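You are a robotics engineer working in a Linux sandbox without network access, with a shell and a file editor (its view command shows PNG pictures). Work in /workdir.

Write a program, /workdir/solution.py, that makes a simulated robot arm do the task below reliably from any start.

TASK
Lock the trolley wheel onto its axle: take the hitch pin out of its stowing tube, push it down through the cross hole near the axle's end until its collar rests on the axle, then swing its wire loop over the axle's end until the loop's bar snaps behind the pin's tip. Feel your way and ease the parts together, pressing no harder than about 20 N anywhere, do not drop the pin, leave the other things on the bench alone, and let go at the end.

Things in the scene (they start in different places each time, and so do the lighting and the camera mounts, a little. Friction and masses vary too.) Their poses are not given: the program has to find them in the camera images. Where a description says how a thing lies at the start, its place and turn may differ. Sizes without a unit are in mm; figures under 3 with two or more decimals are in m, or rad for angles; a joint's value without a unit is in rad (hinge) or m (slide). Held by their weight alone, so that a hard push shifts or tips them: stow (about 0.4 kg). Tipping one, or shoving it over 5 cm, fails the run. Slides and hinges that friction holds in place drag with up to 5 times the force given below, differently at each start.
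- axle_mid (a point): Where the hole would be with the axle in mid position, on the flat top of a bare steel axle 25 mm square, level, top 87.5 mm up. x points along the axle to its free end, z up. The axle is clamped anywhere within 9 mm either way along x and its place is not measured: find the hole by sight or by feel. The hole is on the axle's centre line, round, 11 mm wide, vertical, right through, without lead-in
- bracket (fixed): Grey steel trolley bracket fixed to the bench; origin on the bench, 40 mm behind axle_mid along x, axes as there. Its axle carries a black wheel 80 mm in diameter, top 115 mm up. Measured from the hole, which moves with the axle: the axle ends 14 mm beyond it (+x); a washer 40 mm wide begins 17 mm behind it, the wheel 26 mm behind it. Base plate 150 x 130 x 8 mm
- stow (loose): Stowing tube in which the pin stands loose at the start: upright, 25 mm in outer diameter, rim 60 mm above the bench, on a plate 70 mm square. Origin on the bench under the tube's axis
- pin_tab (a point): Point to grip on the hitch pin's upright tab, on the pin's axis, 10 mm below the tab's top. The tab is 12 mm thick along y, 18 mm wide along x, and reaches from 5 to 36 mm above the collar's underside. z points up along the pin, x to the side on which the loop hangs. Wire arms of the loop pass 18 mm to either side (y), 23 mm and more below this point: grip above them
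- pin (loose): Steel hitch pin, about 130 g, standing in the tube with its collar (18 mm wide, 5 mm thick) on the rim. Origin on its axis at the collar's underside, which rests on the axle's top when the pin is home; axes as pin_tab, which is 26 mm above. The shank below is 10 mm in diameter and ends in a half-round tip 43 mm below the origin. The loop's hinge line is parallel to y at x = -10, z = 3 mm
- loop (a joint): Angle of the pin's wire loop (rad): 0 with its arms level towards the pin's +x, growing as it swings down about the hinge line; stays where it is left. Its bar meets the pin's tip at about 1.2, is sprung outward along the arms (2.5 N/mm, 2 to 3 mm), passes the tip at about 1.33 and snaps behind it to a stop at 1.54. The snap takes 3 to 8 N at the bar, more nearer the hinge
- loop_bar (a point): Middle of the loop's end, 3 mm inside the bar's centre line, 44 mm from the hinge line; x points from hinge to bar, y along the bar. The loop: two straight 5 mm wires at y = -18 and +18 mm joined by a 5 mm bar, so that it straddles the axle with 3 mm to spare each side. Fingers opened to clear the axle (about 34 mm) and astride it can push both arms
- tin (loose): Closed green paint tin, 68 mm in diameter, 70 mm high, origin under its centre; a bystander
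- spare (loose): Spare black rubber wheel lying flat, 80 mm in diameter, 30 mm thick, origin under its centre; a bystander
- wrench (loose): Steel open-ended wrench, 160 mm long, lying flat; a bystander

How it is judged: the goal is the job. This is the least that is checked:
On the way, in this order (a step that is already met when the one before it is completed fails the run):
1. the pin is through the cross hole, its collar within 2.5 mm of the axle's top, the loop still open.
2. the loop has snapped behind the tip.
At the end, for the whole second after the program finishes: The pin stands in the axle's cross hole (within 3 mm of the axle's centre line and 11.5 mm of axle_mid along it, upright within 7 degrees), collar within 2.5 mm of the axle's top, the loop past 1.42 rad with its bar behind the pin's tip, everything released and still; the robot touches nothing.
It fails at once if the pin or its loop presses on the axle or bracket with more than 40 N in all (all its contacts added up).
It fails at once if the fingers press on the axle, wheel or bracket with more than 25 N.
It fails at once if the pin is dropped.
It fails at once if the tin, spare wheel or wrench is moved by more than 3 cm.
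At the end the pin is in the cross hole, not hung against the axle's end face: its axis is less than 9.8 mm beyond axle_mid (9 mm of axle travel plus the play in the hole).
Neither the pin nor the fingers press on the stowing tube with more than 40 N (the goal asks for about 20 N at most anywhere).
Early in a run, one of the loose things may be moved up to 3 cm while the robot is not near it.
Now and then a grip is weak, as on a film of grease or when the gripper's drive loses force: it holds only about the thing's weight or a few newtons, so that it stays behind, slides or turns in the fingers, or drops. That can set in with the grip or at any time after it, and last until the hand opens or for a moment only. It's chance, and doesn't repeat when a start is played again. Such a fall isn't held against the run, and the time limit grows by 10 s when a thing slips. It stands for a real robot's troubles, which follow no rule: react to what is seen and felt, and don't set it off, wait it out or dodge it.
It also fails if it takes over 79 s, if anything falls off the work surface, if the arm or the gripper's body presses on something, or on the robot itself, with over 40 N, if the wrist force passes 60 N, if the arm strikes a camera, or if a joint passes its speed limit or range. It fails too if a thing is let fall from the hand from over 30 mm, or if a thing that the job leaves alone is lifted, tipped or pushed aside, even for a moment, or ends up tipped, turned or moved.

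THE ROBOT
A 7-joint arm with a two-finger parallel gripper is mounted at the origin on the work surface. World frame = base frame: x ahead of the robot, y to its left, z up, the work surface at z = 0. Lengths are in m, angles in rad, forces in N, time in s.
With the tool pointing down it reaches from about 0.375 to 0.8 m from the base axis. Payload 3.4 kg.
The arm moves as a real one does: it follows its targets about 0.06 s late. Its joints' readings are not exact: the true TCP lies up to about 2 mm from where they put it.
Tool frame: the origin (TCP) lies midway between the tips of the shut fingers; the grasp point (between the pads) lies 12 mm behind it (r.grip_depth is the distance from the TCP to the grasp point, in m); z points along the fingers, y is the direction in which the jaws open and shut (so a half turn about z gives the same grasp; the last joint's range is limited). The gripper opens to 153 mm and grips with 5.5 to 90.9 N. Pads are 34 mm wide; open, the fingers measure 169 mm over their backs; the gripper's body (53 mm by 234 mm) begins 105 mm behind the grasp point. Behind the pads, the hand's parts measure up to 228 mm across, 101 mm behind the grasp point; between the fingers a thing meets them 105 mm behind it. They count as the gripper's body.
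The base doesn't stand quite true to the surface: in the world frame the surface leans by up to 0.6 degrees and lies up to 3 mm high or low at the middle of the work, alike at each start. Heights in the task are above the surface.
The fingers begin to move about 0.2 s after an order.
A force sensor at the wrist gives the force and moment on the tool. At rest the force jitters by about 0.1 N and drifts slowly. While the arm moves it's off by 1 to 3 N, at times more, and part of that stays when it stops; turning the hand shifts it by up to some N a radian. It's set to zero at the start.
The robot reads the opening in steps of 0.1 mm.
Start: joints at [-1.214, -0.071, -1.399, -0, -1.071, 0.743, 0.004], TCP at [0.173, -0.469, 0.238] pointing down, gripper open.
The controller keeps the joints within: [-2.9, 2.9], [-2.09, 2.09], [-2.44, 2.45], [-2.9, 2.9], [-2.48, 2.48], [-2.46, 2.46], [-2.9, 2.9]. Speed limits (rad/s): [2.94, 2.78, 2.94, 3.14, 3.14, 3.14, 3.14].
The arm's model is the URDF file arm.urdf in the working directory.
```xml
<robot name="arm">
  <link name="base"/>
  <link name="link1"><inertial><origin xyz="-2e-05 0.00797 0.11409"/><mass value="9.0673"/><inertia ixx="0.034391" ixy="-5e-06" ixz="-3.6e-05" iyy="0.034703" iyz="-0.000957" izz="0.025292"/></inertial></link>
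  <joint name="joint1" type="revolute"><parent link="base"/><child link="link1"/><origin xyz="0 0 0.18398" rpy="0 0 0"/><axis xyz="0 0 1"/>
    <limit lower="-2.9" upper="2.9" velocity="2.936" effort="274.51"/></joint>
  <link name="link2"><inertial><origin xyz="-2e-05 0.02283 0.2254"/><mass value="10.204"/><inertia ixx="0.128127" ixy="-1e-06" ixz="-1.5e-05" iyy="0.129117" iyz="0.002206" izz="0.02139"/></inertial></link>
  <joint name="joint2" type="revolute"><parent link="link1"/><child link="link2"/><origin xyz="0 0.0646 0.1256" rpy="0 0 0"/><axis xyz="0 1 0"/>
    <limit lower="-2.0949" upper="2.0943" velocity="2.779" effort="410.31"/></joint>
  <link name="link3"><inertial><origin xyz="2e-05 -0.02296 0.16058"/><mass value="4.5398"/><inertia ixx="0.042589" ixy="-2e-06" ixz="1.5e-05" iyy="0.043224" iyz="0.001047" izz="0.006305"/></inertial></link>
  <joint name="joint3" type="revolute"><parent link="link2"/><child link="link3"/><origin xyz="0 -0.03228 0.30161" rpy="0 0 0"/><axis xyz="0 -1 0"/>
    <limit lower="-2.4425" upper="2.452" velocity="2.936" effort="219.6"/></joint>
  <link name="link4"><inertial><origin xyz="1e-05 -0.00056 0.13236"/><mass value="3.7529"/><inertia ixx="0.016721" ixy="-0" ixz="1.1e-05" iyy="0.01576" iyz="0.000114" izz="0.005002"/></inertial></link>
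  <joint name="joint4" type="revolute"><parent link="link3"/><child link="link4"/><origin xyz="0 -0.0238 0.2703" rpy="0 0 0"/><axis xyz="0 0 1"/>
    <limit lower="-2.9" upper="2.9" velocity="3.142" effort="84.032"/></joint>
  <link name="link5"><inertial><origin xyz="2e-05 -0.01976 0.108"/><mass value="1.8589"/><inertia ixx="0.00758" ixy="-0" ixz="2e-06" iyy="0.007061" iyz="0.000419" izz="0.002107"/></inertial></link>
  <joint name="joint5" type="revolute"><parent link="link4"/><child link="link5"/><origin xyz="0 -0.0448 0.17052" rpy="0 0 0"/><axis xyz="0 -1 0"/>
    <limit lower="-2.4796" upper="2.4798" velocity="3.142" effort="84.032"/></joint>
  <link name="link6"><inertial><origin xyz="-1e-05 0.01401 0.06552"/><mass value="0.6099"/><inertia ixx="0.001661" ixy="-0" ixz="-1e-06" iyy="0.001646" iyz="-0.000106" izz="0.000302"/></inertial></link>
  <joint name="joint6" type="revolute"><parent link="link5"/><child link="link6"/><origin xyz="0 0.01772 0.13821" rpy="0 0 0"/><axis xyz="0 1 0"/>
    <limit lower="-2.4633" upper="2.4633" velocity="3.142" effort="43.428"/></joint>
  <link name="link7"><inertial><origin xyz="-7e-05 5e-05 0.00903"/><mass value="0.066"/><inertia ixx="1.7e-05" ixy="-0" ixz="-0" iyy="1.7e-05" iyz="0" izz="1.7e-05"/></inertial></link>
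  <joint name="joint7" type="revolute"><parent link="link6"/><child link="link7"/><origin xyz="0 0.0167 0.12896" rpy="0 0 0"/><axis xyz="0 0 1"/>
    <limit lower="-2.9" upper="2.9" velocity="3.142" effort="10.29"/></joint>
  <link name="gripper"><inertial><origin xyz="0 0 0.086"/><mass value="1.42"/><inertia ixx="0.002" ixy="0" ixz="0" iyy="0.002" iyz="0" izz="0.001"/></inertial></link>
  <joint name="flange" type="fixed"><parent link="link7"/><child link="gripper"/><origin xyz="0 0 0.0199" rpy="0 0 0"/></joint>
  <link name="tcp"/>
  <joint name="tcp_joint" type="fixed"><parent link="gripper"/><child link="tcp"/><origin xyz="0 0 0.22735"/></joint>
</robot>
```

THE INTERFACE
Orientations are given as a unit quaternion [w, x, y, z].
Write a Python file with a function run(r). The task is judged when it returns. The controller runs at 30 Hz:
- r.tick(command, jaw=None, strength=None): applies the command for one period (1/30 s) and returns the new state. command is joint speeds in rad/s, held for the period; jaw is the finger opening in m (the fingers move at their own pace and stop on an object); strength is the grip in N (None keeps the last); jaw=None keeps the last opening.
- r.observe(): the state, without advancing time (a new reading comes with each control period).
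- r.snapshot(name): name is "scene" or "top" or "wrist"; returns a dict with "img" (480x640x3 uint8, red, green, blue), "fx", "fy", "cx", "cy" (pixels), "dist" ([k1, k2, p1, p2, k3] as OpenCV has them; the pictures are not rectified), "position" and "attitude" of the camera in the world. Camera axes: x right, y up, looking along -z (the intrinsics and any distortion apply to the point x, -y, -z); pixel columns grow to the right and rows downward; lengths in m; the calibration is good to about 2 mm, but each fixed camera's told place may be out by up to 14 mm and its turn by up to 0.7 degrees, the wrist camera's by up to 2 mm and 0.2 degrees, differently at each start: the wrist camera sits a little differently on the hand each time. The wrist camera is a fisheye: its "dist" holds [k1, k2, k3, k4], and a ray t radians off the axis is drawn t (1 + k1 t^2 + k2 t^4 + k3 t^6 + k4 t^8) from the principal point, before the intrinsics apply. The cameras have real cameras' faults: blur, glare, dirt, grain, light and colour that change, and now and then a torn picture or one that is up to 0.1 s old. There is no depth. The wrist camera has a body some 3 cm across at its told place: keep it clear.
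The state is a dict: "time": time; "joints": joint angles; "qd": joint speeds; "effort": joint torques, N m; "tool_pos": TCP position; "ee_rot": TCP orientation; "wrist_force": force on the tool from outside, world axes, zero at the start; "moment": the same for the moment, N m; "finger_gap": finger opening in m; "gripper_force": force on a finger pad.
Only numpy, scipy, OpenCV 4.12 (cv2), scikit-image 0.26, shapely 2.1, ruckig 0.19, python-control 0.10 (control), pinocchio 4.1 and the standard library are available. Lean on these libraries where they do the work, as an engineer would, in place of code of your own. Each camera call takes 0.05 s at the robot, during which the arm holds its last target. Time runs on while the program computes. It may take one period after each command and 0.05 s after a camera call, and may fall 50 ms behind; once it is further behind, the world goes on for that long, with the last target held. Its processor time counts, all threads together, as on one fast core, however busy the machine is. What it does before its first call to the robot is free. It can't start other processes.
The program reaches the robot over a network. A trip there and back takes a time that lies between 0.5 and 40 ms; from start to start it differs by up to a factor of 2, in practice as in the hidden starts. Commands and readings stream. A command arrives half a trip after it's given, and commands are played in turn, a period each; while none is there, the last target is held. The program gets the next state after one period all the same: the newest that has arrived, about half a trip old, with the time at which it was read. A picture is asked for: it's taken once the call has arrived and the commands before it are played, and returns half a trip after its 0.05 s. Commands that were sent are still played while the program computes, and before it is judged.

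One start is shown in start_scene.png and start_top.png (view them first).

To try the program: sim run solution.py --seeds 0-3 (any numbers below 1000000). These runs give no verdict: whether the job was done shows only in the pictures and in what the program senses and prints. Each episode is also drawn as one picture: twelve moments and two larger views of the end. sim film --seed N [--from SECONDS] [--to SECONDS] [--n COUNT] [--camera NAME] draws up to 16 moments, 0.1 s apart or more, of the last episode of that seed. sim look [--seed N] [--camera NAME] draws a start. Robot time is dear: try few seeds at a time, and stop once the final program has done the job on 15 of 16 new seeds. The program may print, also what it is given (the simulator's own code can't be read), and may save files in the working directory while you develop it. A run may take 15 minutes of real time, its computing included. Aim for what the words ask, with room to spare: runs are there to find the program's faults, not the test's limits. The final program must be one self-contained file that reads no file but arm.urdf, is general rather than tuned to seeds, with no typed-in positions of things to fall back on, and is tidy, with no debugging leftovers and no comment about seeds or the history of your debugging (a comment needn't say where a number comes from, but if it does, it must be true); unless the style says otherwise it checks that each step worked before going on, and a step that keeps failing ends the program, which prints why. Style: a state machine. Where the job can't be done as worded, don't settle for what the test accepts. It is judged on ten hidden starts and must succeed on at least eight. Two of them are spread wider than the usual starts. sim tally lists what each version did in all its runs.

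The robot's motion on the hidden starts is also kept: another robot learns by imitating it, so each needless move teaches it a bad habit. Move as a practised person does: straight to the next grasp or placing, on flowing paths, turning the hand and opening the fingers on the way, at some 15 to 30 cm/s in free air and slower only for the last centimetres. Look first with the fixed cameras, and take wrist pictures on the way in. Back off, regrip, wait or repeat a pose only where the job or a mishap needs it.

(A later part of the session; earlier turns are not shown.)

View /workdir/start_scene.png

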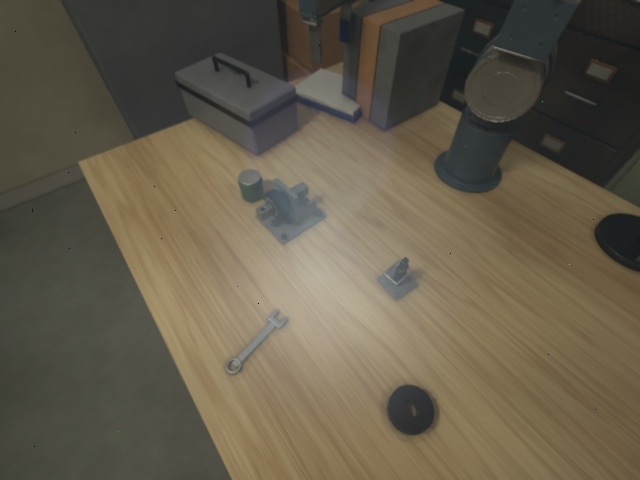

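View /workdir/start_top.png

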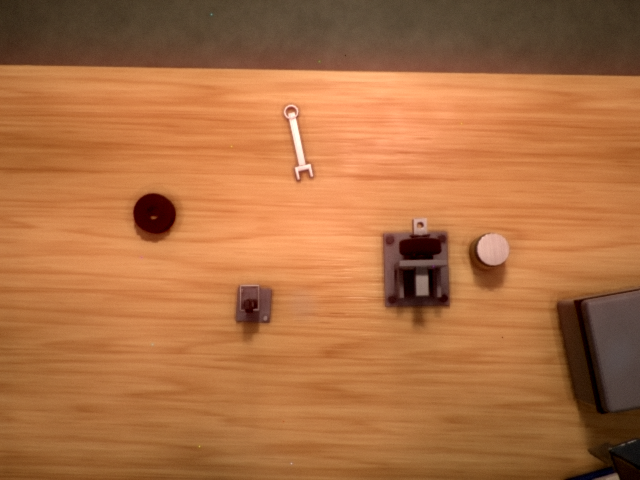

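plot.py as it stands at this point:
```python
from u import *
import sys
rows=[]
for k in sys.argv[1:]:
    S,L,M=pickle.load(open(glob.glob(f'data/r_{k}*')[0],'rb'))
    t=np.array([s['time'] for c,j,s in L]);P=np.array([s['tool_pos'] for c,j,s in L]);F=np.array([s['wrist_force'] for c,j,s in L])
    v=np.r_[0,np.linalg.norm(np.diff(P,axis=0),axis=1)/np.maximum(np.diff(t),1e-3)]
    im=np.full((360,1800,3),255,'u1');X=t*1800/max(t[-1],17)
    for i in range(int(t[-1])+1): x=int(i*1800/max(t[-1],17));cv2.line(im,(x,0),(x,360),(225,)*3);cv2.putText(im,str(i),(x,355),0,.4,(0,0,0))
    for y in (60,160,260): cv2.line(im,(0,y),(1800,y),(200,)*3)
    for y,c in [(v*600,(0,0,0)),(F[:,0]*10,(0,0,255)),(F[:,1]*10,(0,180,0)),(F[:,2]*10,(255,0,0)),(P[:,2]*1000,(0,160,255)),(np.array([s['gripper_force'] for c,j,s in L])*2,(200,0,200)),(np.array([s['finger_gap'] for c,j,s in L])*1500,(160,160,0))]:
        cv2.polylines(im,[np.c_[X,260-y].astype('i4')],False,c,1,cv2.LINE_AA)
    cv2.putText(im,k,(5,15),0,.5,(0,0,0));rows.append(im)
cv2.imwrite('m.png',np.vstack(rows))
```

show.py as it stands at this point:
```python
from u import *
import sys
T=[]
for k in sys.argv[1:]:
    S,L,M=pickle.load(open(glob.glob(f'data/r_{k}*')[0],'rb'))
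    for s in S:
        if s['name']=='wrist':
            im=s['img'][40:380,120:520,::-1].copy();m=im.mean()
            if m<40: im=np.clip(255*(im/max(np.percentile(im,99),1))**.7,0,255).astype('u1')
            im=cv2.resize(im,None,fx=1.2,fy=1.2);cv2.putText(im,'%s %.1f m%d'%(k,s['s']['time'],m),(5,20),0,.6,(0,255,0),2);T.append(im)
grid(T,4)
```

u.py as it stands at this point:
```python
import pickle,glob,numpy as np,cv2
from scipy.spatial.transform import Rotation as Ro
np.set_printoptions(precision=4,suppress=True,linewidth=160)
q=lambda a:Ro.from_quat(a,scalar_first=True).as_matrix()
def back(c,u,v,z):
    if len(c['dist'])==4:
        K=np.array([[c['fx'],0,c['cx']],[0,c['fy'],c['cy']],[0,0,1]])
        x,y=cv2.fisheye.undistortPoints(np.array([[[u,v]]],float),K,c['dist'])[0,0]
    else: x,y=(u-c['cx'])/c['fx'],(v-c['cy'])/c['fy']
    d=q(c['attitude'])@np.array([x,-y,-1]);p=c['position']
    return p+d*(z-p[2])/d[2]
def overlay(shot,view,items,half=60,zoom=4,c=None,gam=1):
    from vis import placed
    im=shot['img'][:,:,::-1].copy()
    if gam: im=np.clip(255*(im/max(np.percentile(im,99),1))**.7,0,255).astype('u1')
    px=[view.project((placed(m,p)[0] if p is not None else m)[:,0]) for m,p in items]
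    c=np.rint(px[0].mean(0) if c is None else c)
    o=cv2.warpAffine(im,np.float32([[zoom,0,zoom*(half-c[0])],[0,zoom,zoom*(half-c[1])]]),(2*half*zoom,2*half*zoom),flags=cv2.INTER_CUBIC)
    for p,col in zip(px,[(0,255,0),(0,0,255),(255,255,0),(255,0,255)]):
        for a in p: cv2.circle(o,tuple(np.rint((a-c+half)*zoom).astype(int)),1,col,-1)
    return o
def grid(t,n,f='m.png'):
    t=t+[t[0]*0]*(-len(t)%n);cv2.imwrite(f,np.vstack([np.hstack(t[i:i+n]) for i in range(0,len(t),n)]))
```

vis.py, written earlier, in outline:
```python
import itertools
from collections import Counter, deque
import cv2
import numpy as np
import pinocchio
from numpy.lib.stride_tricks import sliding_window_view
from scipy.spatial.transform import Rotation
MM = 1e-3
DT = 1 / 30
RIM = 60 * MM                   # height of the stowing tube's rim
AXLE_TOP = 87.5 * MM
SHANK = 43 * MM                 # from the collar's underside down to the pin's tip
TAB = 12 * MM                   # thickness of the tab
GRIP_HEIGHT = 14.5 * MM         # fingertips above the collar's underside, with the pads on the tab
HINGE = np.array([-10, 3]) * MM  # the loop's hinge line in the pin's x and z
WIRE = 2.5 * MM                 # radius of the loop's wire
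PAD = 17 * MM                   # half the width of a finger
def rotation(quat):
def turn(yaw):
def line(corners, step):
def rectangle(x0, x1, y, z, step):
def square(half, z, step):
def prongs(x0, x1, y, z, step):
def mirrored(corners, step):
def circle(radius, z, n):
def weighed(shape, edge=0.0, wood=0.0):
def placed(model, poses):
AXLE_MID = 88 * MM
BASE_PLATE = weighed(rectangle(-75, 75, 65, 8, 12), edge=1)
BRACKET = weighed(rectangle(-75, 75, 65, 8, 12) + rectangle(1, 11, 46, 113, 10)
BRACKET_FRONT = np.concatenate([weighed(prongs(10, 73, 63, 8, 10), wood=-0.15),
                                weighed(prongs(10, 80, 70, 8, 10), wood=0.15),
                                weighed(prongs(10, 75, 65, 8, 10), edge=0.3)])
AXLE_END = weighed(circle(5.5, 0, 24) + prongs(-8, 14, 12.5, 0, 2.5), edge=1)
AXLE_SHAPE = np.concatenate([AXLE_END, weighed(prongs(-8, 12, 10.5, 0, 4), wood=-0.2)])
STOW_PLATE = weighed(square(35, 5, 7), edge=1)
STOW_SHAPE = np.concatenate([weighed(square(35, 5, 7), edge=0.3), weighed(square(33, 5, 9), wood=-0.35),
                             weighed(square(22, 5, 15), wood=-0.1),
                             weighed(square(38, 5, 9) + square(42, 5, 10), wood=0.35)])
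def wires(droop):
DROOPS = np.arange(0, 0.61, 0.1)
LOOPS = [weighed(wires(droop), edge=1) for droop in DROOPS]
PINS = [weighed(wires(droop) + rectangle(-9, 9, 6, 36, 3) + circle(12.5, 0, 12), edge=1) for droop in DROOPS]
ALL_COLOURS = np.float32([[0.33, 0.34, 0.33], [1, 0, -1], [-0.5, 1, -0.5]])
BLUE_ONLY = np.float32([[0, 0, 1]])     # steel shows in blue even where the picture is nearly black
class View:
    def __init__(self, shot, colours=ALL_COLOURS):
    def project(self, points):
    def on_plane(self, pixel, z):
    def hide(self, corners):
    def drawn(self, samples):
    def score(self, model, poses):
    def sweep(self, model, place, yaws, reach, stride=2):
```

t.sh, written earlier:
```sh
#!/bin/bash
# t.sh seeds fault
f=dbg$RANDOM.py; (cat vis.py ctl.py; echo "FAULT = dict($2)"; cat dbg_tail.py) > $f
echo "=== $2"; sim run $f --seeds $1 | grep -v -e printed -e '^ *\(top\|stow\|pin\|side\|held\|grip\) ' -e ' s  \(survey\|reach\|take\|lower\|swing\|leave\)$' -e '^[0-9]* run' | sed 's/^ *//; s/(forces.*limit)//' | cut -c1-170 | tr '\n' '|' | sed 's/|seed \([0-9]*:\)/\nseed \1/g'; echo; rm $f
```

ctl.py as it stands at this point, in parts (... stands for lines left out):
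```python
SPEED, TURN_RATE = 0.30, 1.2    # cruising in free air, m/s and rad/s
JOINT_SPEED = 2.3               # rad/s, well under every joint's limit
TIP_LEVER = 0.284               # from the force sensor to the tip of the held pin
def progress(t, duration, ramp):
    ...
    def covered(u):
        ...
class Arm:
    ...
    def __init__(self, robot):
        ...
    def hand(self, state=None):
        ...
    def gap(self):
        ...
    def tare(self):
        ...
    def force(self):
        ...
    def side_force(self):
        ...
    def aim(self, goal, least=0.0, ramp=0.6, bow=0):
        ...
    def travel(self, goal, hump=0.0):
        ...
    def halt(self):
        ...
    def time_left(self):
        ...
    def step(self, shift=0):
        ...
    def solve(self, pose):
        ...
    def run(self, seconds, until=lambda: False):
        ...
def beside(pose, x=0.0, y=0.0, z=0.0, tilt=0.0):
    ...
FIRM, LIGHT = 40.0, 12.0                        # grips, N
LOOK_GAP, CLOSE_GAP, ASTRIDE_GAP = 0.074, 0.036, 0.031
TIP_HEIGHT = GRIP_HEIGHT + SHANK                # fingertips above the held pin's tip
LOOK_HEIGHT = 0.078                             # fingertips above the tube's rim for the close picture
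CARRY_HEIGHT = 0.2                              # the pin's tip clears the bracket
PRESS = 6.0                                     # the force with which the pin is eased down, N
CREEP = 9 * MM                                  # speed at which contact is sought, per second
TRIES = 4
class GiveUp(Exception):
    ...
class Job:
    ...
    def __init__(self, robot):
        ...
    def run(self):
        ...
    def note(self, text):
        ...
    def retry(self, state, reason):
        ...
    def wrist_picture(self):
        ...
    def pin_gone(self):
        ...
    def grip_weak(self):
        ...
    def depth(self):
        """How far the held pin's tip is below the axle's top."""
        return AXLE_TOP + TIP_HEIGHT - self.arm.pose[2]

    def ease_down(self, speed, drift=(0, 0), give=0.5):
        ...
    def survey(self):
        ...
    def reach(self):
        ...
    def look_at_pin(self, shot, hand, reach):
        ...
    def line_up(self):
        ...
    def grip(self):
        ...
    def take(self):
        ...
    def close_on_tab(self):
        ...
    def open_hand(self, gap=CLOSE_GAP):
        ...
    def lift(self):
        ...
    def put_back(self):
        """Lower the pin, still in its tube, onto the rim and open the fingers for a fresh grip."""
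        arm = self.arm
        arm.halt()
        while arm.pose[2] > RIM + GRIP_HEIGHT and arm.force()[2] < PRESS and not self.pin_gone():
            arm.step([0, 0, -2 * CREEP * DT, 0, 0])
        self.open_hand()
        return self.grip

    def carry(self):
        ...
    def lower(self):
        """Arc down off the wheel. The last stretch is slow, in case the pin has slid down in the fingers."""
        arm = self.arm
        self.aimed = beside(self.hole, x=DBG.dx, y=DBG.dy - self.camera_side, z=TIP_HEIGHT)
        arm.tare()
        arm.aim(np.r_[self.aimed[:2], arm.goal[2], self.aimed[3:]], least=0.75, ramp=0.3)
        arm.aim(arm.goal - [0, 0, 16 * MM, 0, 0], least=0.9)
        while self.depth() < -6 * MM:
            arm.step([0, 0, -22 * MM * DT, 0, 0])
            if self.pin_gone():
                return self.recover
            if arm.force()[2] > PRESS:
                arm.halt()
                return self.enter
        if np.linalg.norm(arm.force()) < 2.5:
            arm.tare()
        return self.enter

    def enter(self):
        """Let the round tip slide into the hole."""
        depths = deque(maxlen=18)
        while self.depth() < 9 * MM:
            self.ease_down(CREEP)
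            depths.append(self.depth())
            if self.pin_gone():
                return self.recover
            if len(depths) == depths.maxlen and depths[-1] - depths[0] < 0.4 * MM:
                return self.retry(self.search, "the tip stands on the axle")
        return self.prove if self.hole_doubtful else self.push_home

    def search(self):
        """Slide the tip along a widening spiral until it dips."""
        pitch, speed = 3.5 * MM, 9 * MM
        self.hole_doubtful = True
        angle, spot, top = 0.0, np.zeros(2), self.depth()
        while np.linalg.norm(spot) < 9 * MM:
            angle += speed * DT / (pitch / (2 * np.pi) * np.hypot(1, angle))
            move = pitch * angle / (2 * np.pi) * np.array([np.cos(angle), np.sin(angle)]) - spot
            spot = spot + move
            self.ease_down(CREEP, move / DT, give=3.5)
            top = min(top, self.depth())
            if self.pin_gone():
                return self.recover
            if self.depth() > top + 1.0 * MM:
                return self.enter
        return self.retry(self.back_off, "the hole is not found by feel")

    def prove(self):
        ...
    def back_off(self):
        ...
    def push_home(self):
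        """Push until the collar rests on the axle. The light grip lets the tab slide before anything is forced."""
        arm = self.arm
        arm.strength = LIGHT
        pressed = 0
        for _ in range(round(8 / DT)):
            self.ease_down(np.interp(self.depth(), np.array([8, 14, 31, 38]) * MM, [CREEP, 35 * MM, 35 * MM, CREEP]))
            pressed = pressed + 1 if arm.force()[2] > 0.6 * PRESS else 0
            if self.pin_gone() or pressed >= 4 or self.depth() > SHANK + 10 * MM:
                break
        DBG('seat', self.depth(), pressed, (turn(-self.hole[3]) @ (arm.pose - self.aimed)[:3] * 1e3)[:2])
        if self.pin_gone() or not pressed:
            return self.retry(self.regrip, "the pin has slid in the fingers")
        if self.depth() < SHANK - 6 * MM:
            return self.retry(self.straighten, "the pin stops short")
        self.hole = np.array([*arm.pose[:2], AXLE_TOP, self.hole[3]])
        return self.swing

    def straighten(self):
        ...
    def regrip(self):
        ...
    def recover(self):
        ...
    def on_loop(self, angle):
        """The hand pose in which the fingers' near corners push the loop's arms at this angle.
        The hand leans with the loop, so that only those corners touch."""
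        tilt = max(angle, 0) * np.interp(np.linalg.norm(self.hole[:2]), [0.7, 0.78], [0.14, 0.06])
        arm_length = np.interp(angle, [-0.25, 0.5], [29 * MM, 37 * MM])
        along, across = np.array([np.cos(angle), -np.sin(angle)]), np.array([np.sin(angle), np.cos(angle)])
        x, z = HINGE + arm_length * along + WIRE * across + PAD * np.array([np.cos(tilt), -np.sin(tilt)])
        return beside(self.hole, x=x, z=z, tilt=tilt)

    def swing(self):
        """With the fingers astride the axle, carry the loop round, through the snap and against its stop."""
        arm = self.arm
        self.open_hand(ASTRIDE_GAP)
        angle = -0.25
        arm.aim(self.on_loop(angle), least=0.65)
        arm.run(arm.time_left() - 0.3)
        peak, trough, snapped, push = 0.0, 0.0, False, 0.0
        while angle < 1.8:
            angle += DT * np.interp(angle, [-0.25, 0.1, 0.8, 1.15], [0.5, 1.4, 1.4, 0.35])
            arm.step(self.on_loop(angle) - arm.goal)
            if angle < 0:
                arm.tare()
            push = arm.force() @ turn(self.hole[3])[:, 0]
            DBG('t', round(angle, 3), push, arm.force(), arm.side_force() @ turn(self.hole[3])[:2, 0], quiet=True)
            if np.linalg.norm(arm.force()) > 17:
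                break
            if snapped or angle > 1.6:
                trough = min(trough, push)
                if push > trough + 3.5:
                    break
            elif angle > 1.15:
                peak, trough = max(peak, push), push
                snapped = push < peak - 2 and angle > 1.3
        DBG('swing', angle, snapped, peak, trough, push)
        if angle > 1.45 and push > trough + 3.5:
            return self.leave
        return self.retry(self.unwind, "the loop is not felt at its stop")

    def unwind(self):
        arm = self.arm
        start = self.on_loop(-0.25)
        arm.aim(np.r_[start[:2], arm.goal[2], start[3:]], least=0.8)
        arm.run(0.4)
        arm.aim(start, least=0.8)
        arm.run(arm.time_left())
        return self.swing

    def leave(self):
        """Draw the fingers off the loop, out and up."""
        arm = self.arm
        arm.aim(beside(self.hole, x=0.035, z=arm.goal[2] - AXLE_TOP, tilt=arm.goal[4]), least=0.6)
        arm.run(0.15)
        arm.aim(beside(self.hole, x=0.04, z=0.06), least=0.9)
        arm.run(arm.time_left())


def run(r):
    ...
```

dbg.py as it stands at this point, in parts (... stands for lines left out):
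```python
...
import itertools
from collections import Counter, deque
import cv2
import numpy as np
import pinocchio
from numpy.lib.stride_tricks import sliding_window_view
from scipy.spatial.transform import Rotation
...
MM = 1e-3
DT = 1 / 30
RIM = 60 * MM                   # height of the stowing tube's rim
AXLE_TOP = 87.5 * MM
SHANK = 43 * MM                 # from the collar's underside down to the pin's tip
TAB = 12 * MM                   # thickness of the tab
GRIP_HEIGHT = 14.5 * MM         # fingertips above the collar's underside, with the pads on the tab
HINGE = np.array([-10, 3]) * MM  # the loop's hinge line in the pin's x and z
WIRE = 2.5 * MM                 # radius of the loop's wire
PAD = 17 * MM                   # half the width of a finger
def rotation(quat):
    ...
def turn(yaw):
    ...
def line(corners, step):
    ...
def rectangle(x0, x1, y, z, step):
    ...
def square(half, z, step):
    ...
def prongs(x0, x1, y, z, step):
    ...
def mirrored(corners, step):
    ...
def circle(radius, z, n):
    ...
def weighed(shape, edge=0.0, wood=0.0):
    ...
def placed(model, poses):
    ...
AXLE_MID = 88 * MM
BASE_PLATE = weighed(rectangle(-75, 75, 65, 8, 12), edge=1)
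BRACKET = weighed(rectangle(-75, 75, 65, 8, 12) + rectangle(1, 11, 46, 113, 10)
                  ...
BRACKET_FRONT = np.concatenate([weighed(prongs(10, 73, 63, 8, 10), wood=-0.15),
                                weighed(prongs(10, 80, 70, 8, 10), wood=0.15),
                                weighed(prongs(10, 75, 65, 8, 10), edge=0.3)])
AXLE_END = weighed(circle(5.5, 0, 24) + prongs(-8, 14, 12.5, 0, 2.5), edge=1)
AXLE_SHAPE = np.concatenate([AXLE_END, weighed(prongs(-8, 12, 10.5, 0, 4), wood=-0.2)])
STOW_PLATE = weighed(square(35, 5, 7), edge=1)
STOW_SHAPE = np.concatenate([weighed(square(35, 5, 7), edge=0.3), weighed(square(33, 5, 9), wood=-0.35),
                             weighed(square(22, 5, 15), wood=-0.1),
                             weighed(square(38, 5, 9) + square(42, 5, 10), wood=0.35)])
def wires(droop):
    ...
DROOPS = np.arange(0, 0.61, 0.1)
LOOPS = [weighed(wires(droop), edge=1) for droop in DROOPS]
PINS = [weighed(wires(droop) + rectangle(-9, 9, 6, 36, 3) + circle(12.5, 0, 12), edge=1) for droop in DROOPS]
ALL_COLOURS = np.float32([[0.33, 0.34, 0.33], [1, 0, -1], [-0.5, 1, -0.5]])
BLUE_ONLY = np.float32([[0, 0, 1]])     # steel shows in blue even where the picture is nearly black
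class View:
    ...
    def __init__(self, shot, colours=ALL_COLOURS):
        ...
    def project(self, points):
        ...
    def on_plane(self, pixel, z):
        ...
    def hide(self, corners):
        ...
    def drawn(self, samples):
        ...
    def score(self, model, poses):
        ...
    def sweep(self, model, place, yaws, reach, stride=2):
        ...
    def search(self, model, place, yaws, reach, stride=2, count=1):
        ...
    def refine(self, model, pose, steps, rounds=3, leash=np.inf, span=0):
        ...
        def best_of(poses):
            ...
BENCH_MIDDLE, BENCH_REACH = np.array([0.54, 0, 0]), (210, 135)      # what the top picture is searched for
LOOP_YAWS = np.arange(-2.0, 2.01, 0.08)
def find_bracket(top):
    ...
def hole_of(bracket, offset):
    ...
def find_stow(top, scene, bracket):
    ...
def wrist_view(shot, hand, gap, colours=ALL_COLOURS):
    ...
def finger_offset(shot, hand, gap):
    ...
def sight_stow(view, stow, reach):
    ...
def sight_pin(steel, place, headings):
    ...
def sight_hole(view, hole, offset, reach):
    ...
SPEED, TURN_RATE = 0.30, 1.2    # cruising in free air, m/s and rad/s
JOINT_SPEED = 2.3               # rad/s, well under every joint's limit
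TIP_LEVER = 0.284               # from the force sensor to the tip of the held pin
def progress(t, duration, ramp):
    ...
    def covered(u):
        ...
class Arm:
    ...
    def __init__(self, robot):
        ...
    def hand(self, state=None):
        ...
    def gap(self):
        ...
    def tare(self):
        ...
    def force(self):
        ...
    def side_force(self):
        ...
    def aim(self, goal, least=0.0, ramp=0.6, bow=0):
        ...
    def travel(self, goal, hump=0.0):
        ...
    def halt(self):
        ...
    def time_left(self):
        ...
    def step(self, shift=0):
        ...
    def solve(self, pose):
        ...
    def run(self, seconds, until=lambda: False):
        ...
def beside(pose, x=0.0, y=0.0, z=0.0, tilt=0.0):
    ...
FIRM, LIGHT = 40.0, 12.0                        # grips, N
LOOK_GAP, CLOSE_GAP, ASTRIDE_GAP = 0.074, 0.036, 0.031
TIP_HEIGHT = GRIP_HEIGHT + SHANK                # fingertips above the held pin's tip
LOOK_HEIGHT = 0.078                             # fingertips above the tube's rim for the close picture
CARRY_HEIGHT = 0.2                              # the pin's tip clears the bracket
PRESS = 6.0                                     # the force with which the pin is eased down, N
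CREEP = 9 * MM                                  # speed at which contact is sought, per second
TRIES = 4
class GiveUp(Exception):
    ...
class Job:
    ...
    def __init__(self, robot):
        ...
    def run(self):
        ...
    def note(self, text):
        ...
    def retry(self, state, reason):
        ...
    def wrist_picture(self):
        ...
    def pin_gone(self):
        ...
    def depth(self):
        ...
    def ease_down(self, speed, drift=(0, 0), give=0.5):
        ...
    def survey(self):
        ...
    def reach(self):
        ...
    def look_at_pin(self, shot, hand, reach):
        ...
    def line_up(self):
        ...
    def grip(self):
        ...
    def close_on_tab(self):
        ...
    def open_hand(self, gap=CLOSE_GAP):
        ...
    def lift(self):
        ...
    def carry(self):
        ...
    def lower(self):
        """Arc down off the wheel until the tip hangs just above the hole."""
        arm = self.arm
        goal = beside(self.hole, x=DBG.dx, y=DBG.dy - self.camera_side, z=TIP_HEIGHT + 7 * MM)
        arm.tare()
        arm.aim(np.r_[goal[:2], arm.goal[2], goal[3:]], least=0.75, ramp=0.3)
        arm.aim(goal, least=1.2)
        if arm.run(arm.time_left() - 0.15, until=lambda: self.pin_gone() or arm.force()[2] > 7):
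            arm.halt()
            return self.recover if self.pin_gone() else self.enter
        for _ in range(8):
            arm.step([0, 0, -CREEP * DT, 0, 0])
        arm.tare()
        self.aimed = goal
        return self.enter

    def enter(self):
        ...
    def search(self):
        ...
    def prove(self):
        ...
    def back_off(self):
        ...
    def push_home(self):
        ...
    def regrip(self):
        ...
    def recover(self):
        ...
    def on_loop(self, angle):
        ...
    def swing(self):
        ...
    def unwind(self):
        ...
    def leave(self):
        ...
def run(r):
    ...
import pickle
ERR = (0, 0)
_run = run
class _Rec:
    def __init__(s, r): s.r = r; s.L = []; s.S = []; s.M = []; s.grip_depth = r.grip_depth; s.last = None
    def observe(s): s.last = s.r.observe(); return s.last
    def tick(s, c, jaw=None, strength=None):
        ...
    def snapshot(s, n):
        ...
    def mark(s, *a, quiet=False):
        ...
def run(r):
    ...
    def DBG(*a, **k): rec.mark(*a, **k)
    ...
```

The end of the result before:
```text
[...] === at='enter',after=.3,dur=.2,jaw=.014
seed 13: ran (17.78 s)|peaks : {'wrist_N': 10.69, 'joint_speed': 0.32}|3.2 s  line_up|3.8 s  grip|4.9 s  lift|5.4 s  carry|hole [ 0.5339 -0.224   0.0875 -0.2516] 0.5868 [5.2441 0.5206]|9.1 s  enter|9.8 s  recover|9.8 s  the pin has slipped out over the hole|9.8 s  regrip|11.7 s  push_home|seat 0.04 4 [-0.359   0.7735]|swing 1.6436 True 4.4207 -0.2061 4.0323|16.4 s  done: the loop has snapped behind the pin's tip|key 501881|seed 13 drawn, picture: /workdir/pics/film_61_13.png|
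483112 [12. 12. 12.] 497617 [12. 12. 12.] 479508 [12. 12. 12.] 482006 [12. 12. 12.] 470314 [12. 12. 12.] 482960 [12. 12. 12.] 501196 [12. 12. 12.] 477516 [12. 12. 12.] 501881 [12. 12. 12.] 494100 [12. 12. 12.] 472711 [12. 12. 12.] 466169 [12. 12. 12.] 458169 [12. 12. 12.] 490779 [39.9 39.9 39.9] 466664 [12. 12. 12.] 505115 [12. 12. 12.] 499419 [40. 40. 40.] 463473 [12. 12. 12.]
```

```bash
cd /workdir; python plot.py 499419 477516 505115; cp m.png m2.png; python show.py 477516 499419; python -c "
from u import *
from vis import turn
S,L,M=pickle.load(open('data/r_499419.pkl','rb'));h=[a[1] for t,i,a in M if a[0]=='hole'][-1]
z=[s for c,j,s in L if s['time']<7.65][-1]
for c,j,s in L[::3]:
    if 7.6<s['time']<13.5: R=turn(-h[3]);m=s['moment']-z['moment'];print('%.1f'%s['time'],(R@(s['tool_pos']-h[:3]-[0,0,.0575])*1e3).round(1),(R@(s['wrist_force']-z['wrist_force'])).round(1),(R@[-m[1],m[0],0]/.284).round(1)[:2])
"
```

View /workdir/m2.png

View /workdir/m.png

```text
7.6 [0.1 1.3 7.4] [0.1 0.1 0.2] [-0.   0.1]
7.7 [-0.1  1.3  5.5] [-0.2  0.1 -0.1] [-0.1  0. ]
7.8 [-0.   1.4  4.6] [ 0.2 -0.2  0.3] [-0.1  0. ]
7.9 [0.3 1.3 4. ] [ 0.1 -0.4  0.1] [-0. -0.]
8.0 [0.4 1.3 3.2] [ 0.  -0.1  0.5] [-0.   0.1]
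8.1 [0.2 1.3 2.1] [-0.2 -0.   0.3] [-0.   0.1]
8.2 [0.1 1.3 1. ] [-0.5 -0.8  0.3] [0. 0.]
8.3 [0.1 1.4 0.1] [ 0.  -0.4  0.9] [-0.   0.1]
8.4 [ 0.3  1.3 -0.3] [-0.6 -0.7  8.7] [-1.  -0.3]
8.5 [ 0.3  1.3 -0.3] [-0.7 -0.6  8.7] [-1.1 -0.2]
8.6 [ 0.3  1.4 -0.3] [-0.7 -0.6  8.2] [-1.1 -0.3]
8.7 [ 0.4  1.3 -0.2] [-1.  -0.6  7.1] [-1.3 -0.3]
8.8 [ 0.4  1.3 -0.2] [-0.7 -0.4  5.3] [-1.2 -0.1]
8.9 [ 0.5  1.4 -0.1] [-0.3 -0.7  3.3] [-0.7 -0.2]
9.0 [ 0.4  1.7 -0.1] [ 0.8 -1.2  4.7] [ 0.4 -0.8]
9.1 [-0.   1.9 -0.1] [ 1.7 -0.7  6.9] [ 1.3 -0. ]
9.2 [-1.   1.8 -0.2] [1.1 0.1 5.4] [1.  0.4]
9.3 [-1.6  1.2 -0.2] [0.7 1.1 7.3] [0.5 1.5]
9.4 [-1.7  0.2 -0.2] [0.2 1.2 7.2] [-0.2  1.6]
9.5 [-1.5 -0.6 -0.2] [-0.7  1.6  7.2] [-0.9  1.4]
9.6 [-1.2 -1.1 -0.3] [-0.8  1.2  7. ] [-0.9  1.4]
9.7 [-0.8 -1.4 -0.3] [-1.5  0.1  6.9] [-1.7  0.4]
9.8 [-0.1 -1.4 -0.3] [-1.3 -0.5  7.1] [-1.7 -0.1]
9.9 [ 0.9 -1.4 -0.2] [-1.3 -0.3  5.9] [-1.5 -0.1]
10.0 [ 1.8 -1.  -0.2] [-1.1 -0.9  6.2] [-1.4 -0.7]
10.1 [ 2.7 -0.3 -0.3] [-1.1 -1.1  6.6] [-1.1 -1.1]
10.2 [ 3.2  0.6 -0.2] [-0.5 -1.4  5.5] [-0.5 -1.1]
10.3 [ 3.5  1.6 -0.3] [ 0.3 -1.4  6. ] [ 0.  -1.3]
10.4 [ 3.6  2.6 -0.2] [ 0.7 -1.6  6.2] [ 0.4 -1.6]
10.5 [ 3.6  3.5 -0.2] [ 0.5 -1.8  6.5] [ 0.3 -1.6]
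10.6 [ 3.3  4.3 -0.2] [ 0.9 -1.2  6.3] [ 0.5 -1.1]
10.7 [ 2.8  5.  -0.2] [ 1.  -1.3  6.5] [ 0.8 -0.9]
10.8 [ 2.1  5.4 -0.2] [ 1.1 -0.9  6.2] [ 1.  -0.6]
10.9 [ 1.3  5.8 -0.2] [ 1.  -0.9  6.2] [ 1.1 -0.4]
11.0 [ 0.5  5.9 -0.2] [ 1.6 -0.4  6.4] [1.2 0. ]
11.1 [-0.4  5.8 -0.1] [ 1.4 -0.3  6.3] [1.2 0.1]
11.2 [-1.3  5.7 -0.2] [ 1.2 -0.1  6.6] [1.2 0.1]
11.3 [-2.1  5.7 -0.1] [1.4 0.2 6.6] [1.2 0.3]
11.4 [-2.8  5.3 -0.1] [2.  1.2 6. ] [1.7 1.6]
11.5 [-2.9  4.7 -0.1] [3.1 1.6 6.4] [2.8 2. ]
11.6 [-3.1  4.  -0.1] [3.7 1.7 6.1] [3.4 2.1]
11.7 [-3.2  3.1 -0.1] [4.1 1.9 6.1] [4.1 2.4]
11.8 [-3.2  2.3 -0.1] [4.1 1.4 6.7] [4.1 2.1]
11.9 [-3.1  2.2 -0.1] [3.4 0.9 7.2] [3.3 1.5]
12.0 [-3.   2.2 -0.2] [2.6 0.8 7. ] [2.5 1.3]
12.1 [-2.9  2.2 -0.2] [2.5 0.9 6.9] [2.3 1.3]
12.2 [-2.8  2.3 -0.2] [2.2 0.7 6.7] [2.1 1.1]
12.3 [-2.8  2.3 -0.2] [2.  0.1 6.7] [1.8 0.5]
12.4 [-2.7  2.4 -0.2] [ 1.5 -0.7  6.8] [ 1.4 -0.1]
12.5 [-2.7  2.8 -0.2] [ 1.5 -1.9  6.6] [ 1.1 -1.6]
12.6 [-2.9  3.3 -0.1] [ 2.2 -1.4  4.9] [ 2.2 -1.1]
12.7 [-3.1  3.4 -0.1] [ 4.1 -1.   6.7] [ 4.1 -0.6]
12.8 [-3.3  3.1 -0. ] [5.2 1.3 5.1] [5.3 1.7]
12.9 [-3.3  2.6 -0.1] [5.5 1.9 5.3] [5.2 2.3]
13.0 [-3.1  1.8 -0.1] [4.4 1.7 8. ] [4.4 2.6]
13.1 [-2.9  1.3 -0.2] [3.2 1.7 7. ] [3.  2.2]
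13.2 [-2.6  0.9 -0.2] [1.7 1.5 7.1] [1.7 1.9]
13.3 [-2.4  0.7 -0.3] [1.  1.3 7.9] [0.5 1.5]
13.4 [-2.2  0.7 -0.3] [-0.3  0.7  7.2] [-0.5  1.1]
```

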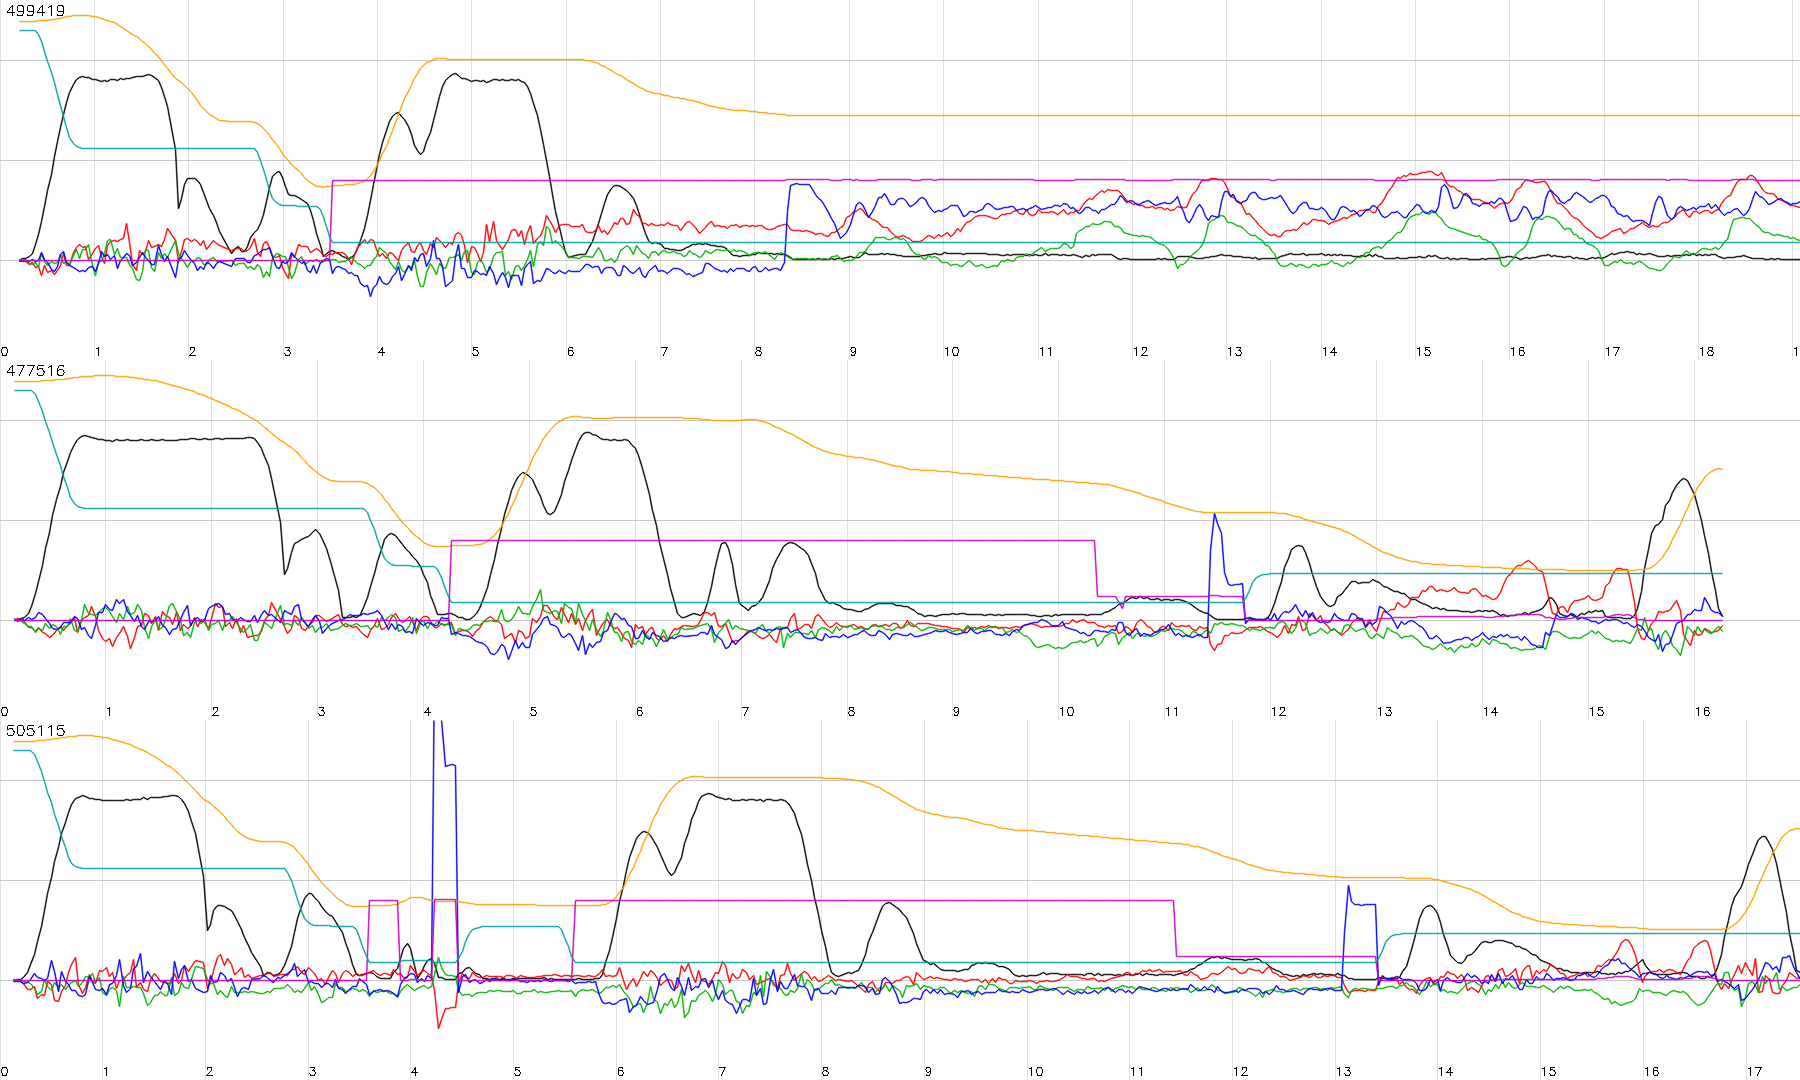

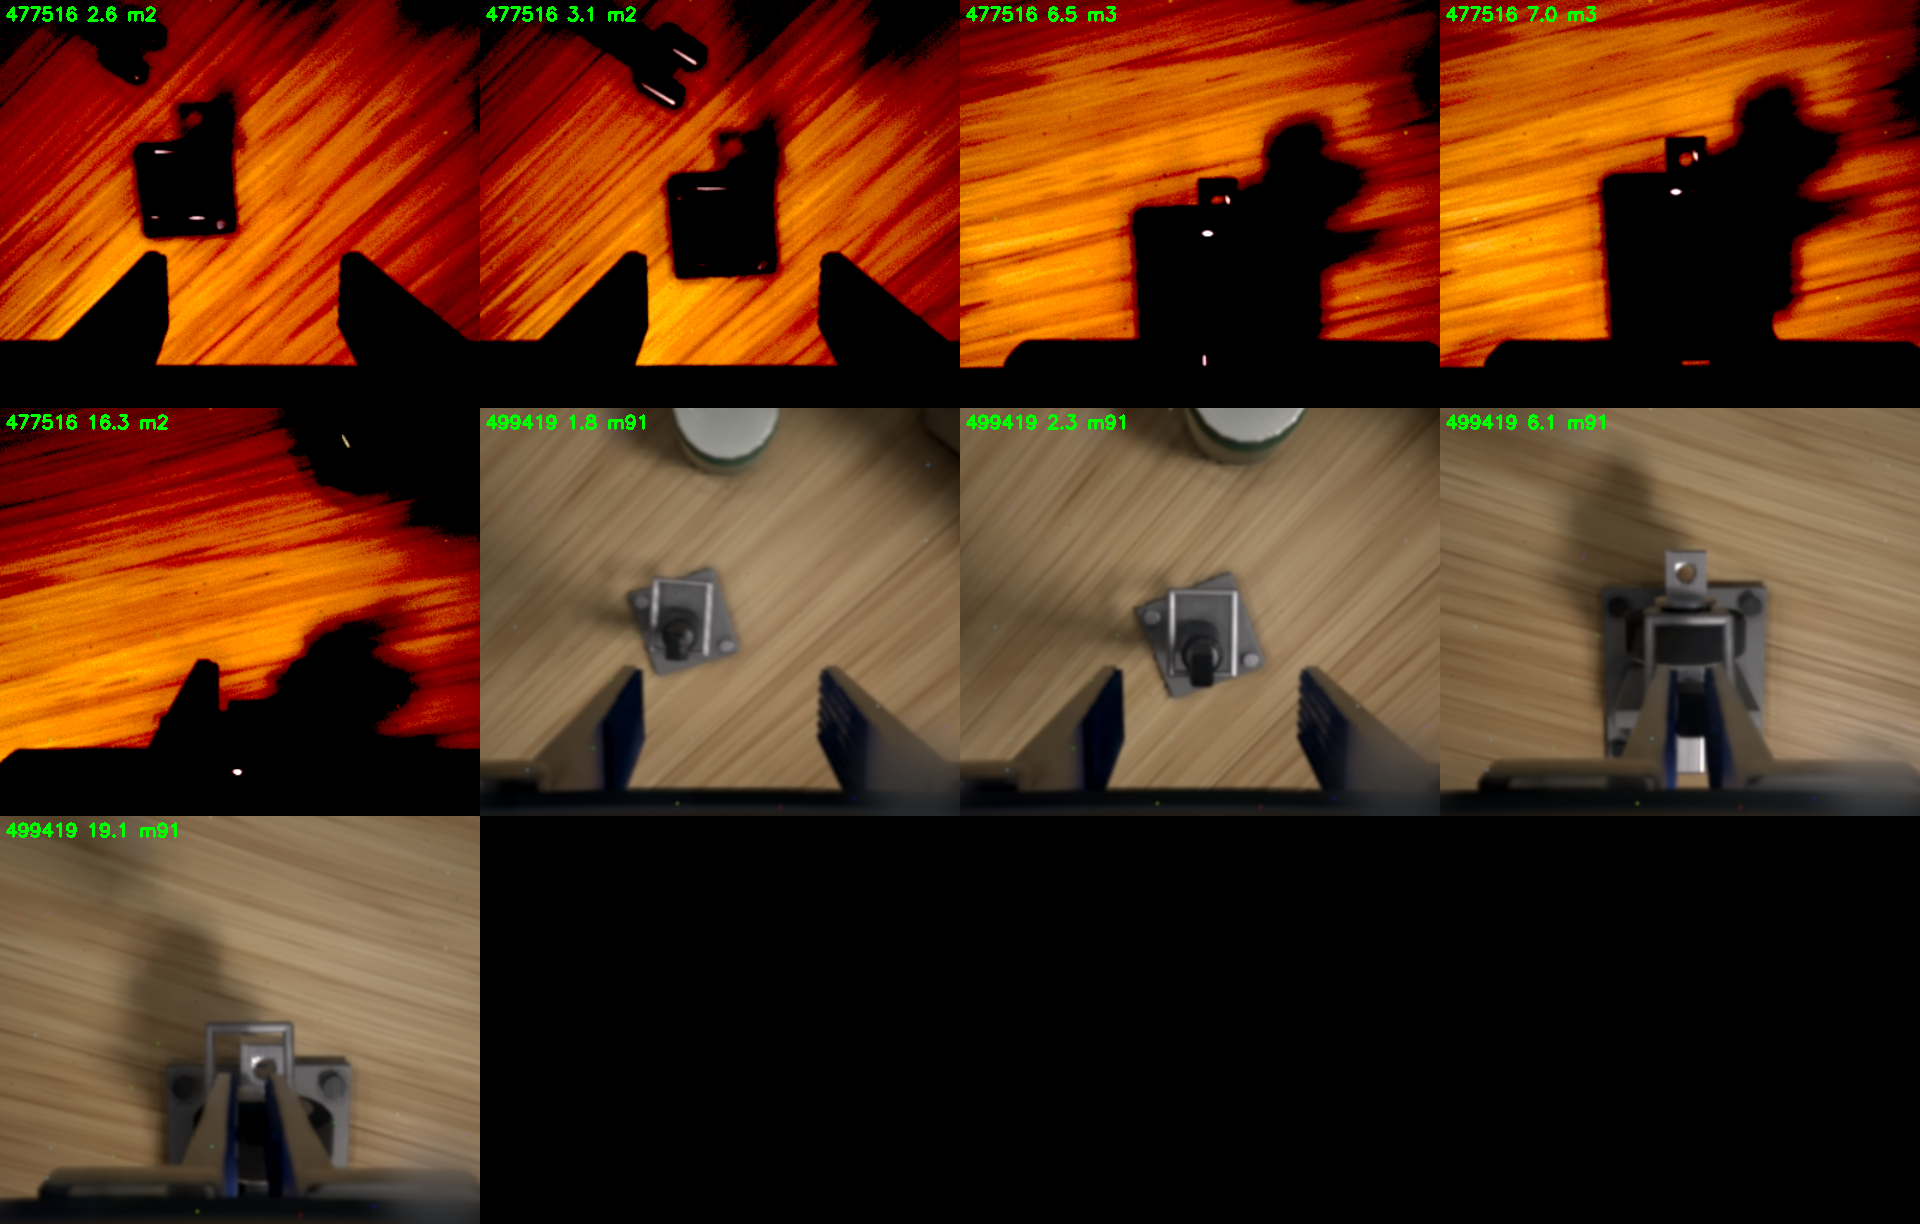

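```bash
cd /workdir; python - <<'E'
s=open('ctl.py').read()
def rep(a,b):
    global s
    assert s.count(a)==1,a
    s=s.replace(a,b)
def between(a,b,t):
    global s
    i=s.index(a);j=s.index(b,i);s=s[:i]+t+s[j:]
rep('''        """How far the held pin's tip is below the axle's top."""
        return AXLE_TOP + TIP_HEIGHT - self.arm.pose[2]''','''        """How far the held pin's tip is below the axle's top, by the arm's readings."""
        return AXLE_TOP + TIP_HEIGHT - self.arm.state["tool_pos"][2]''')
rep("while self.depth() < -6 * MM:","while self.depth() < -8 * MM:")
rep("while self.depth() < 9 * MM:","while self.depth() < 8 * MM:")
rep("depths[-1] - depths[0] < 0.4 * MM","depths[-1] - depths[0] < 0.3 * MM")
rep("top + 1.0 * MM","top + 0.7 * MM")
rep("np.array([8, 14, 31, 38])","np.array([8, 13, 29, 37])")
rep("            arm.step([0, 0, -2 * CREEP * DT, 0, 0])","            arm.step([0, 0, -CREEP * DT, 0, 0])")
rep("np.interp(angle, [-0.25, 0.5], [29 * MM, 37 * MM])","np.interp(angle, [0.5, 1.15], [25 * MM, 37 * MM])")
rep("np.interp(angle, [-0.25, 0.1, 0.8, 1.15], [0.5, 1.4, 1.4, 0.35])","np.interp(angle, [-0.25, 0.1, 0.8, 1.15], [0.9, 1.6, 1.3, 0.35])")
rep("x=0.035, z=arm.goal[2]","x=0.022, z=arm.goal[2]")
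rep("x=0.04, z=0.06","x=0.03, z=0.06")
between("        peak, trough, snapped","    def unwind",'''        peak, trough, snapped = 0.0, 0.0, False
        while angle < (1.9 if snapped else 1.8) and np.linalg.norm(arm.force()) < 17:
            angle += DT * np.interp(angle, [-0.25, 0.1, 0.8, 1.15], [0.9, 1.6, 1.3, 0.35])
            arm.step(self.on_loop(angle) - arm.goal)
            if angle < 0:
                arm.tare()
            push = arm.force() @ turn(self.hole[3])[:, 0]
            if snapped or angle > 1.6:          # behind the tip: the next firm rise is the stop
                trough = min(trough, push)
                if angle > 1.48 and push > max(trough + 3.5, 6.0):
                    DBG('swing', angle, snapped, peak, trough, push)
                    return self.leave
            elif angle > 1.15:                  # over the tip: the force rises, then falls away
                peak, trough = max(peak, push), push
                snapped = push < peak - 2 and angle > 1.3
        DBG('swing', angle, snapped, peak, trough, push)
        return self.retry(self.unwind, "the loop is not felt at its stop")

''')
rep("        arm.run(arm.time_left() - 0.3)\n        peak","        arm.run(arm.time_left() - 0.35)\n        peak")
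rep("arm.aim(self.on_loop(angle), least=0.65)","arm.aim(self.on_loop(angle), least=0.6)")
open('ctl.py','w').write(s)
E
./t.sh 8 "tilt=-.13"; ./t.sh 19 "tilt=-.1,high=.008"; ./t.sh 10 "at='lift',after=0,dur=.3,jaw=.013"; ./t.sh 20 "err=(-.004,.006)";  ./t.sh 18 "err=(.021,0)"; ./t.sh 21 "high=.0205"
```

```text
=== tilt=-.13
seed 8: ran (24.19 s, 0.11 s of it while the program computed)|peaks : {'wrist_N': 13.5, 'joint_speed': 0.28}|1.9 s  line_up|2.5 s  grip|3.6 s  lift|4.1 s  carry|hole [0.4484 0.1597 0.0875 0.2825] 0.6347 [-3.8154 -0.0676]|7.6 s  enter|8.8 s  the tip stands on the axle|8.8 s  search|13.8 s  enter|14.8 s  prove|prove True [-0.2843 -1.552 ] [0.8723 1.5858]|prove True [0.399  3.1105] [-1.3804 -2.5095]|15.6 s  push_home|seat 0.0196 4 [ 9.2841 -0.6149]|16.2 s  the pin stops short|16.2 s  straighten|straight 0.0196 0.0248 [-1.3392 -0.2943]|17.3 s  push_home|seat 0.0423 4 [ 2.039  -0.7498]|swing 1.6845 True 4.0865 0.1009 6.996|22.8 s  done: the loop has snapped behind the pin's tip|key 499419|seed 8 drawn, picture: /workdir/pics/film_62_8.png|
=== tilt=-.1,high=.008
seed 19: ran (26.17 s, 0.12 s of it while the program computed)|peaks : {'wrist_N': 15.76, 'joint_speed': 0.28}|3.2 s  line_up|3.8 s  grip|4.8 s  lift|5.3 s  carry|hole [ 0.4606 -0.064   0.0875 -0.4266] 0.5889 [-3.9047 -2.4558]|8.4 s  enter|9.0 s  the tip stands on the axle|9.0 s  search|13.5 s  enter|15.2 s  prove|prove True [-1.9313  0.3963] [1.3465 0.505 ]|prove True [0.9552 2.8939] [-2.7498 -1.0313]|16.0 s  push_home|seat 0.0158 4 [8.0077 1.0403]|16.5 s  the pin stops short|16.5 s  straighten|straight 0.0158 0.021 [-1.2509  0.3834]|17.5 s  push_home|seat 0.0362 4 [2.2676 1.123 ]|18.3 s  the pin stops short|18.3 s  straighten|straight 0.0362 0.036 [-1.363  -0.0453]|18.5 s  regrip|20.2 s  push_home|seat 0.039 4 [-0.1741  0.5644]|swing 1.6728 True 3.6982 -0.0618 7.1349|24.8 s  done: the loop has snapped behind the pin's tip|key 505173|seed 19 drawn, picture: /workdir/pics/film_63_19.png|
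=== at='lift',after=0,dur=.3,jaw=.013
seed 10: ran (18.86 s)|peaks : {'wrist_N': 20.95, 'joint_speed': 0.28}|2.0 s  line_up|2.6 s  grip|3.7 s  lift|3.9 s  the grip has lost its force|3.9 s  put_back|4.6 s  grip|5.7 s  lift|6.2 s  carry|hole [ 0.6961  0.1276  0.0875 -0.3741] 0.6113 [-1.7598  5.3259]|9.7 s  enter|11.4 s  push_home|seat 0.0425 4 [0.3597 0.032 ]|swing 1.6261 True 4.1412 1.0549 6.105|17.5 s  done: the loop has snapped behind the pin's tip|key 505115|seed 10 drawn, picture: /workdir/pics/film_64_10.png|
=== err=(-.004,.006)
seed 20: ran (24.05 s, 0.06 s of it while the program computed)|peaks : {'wrist_N': 9.19, 'joint_speed': 0.26}|3.0 s  line_up|3.6 s  grip|4.7 s  lift|5.2 s  carry|hole [ 0.6081 -0.2516  0.0875  0.03  ] 0.6607 [-2.0858  1.2611]|8.8 s  enter|10.5 s  the tip stands on the axle|10.5 s  search|14.5 s  enter|15.3 s  prove|prove True [ 0.6864 -3.4307] [1.2408 1.3176]|prove True [2.2418 0.2077] [-1.6561 -1.7586]|16.1 s  push_home|seat 0.0453 4 [ 4.0187 -7.4854]|swing 1.6378 True 3.7356 0.1182 6.3107|22.6 s  done: the loop has snapped behind the pin's tip|key 500304|seed 20 drawn, picture: /workdir/pics/film_65_20.png|
=== err=(.021,0)
seed 18: ran (31.03 s, 0.08 s of it while the program computed)|peaks : {'wrist_N': 4.33, 'joint_speed': 0.28}|2.9 s  line_up|3.5 s  grip|4.6 s  lift|5.1 s  carry|hole [ 0.6402 -0.0707  0.0875 -0.4266] 0.5366 [ 1.3981 -1.0624]|8.3 s  enter|10.0 s  push_home|seat 0.0454 4 [-0.0269 -0.0088]|swing 1.8011 False 0.0 -1.4039 -0.9644|15.8 s  the loop is not felt at its stop|15.8 s  unwind|swing 1.8011 False 0.8295 -0.3724 0.1621|20.4 s  the loop is not felt at its stop|20.4 s  unwind|swing 1.8011 False 0.5446 -0.3229 0.2764|25.0 s  the loop is not felt at its stop|25.0 s  unwind|swing 1.8011 False 0.6538 -0.4044 -0.1534|29.6 s  the loop is not felt at its stop|29.6 s  giving up: the loop is not felt at its stop, 4 times|key 490490|seed 18 drawn, picture: /workdir/pics/film_66_18.png|
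=== high=.0205
seed 21: ran (20.26 s, 0.15 s of it while the program computed)|peaks : {'wrist_N': 18.24, 'joint_speed': 0.32}|2.3 s  line_up|3.0 s  grip|5.3 s  the fingers have no firm hold on the tab|5.3 s  line_up|5.9 s  grip|7.0 s  lift|7.5 s  carry|hole [ 0.6459  0.129   0.0875 -0.4191] 0.6916 [-3.7574 -0.3302]|10.5 s  enter|12.3 s  push_home|seat 0.0442 4 [0.2464 3.5767]|swing 1.7428 True 3.4244 0.1379 6.069|18.9 s  done: the loop has snapped behind the pin's tip|key 499219|seed 21 drawn, picture: /workdir/pics/film_67_21.png|
```

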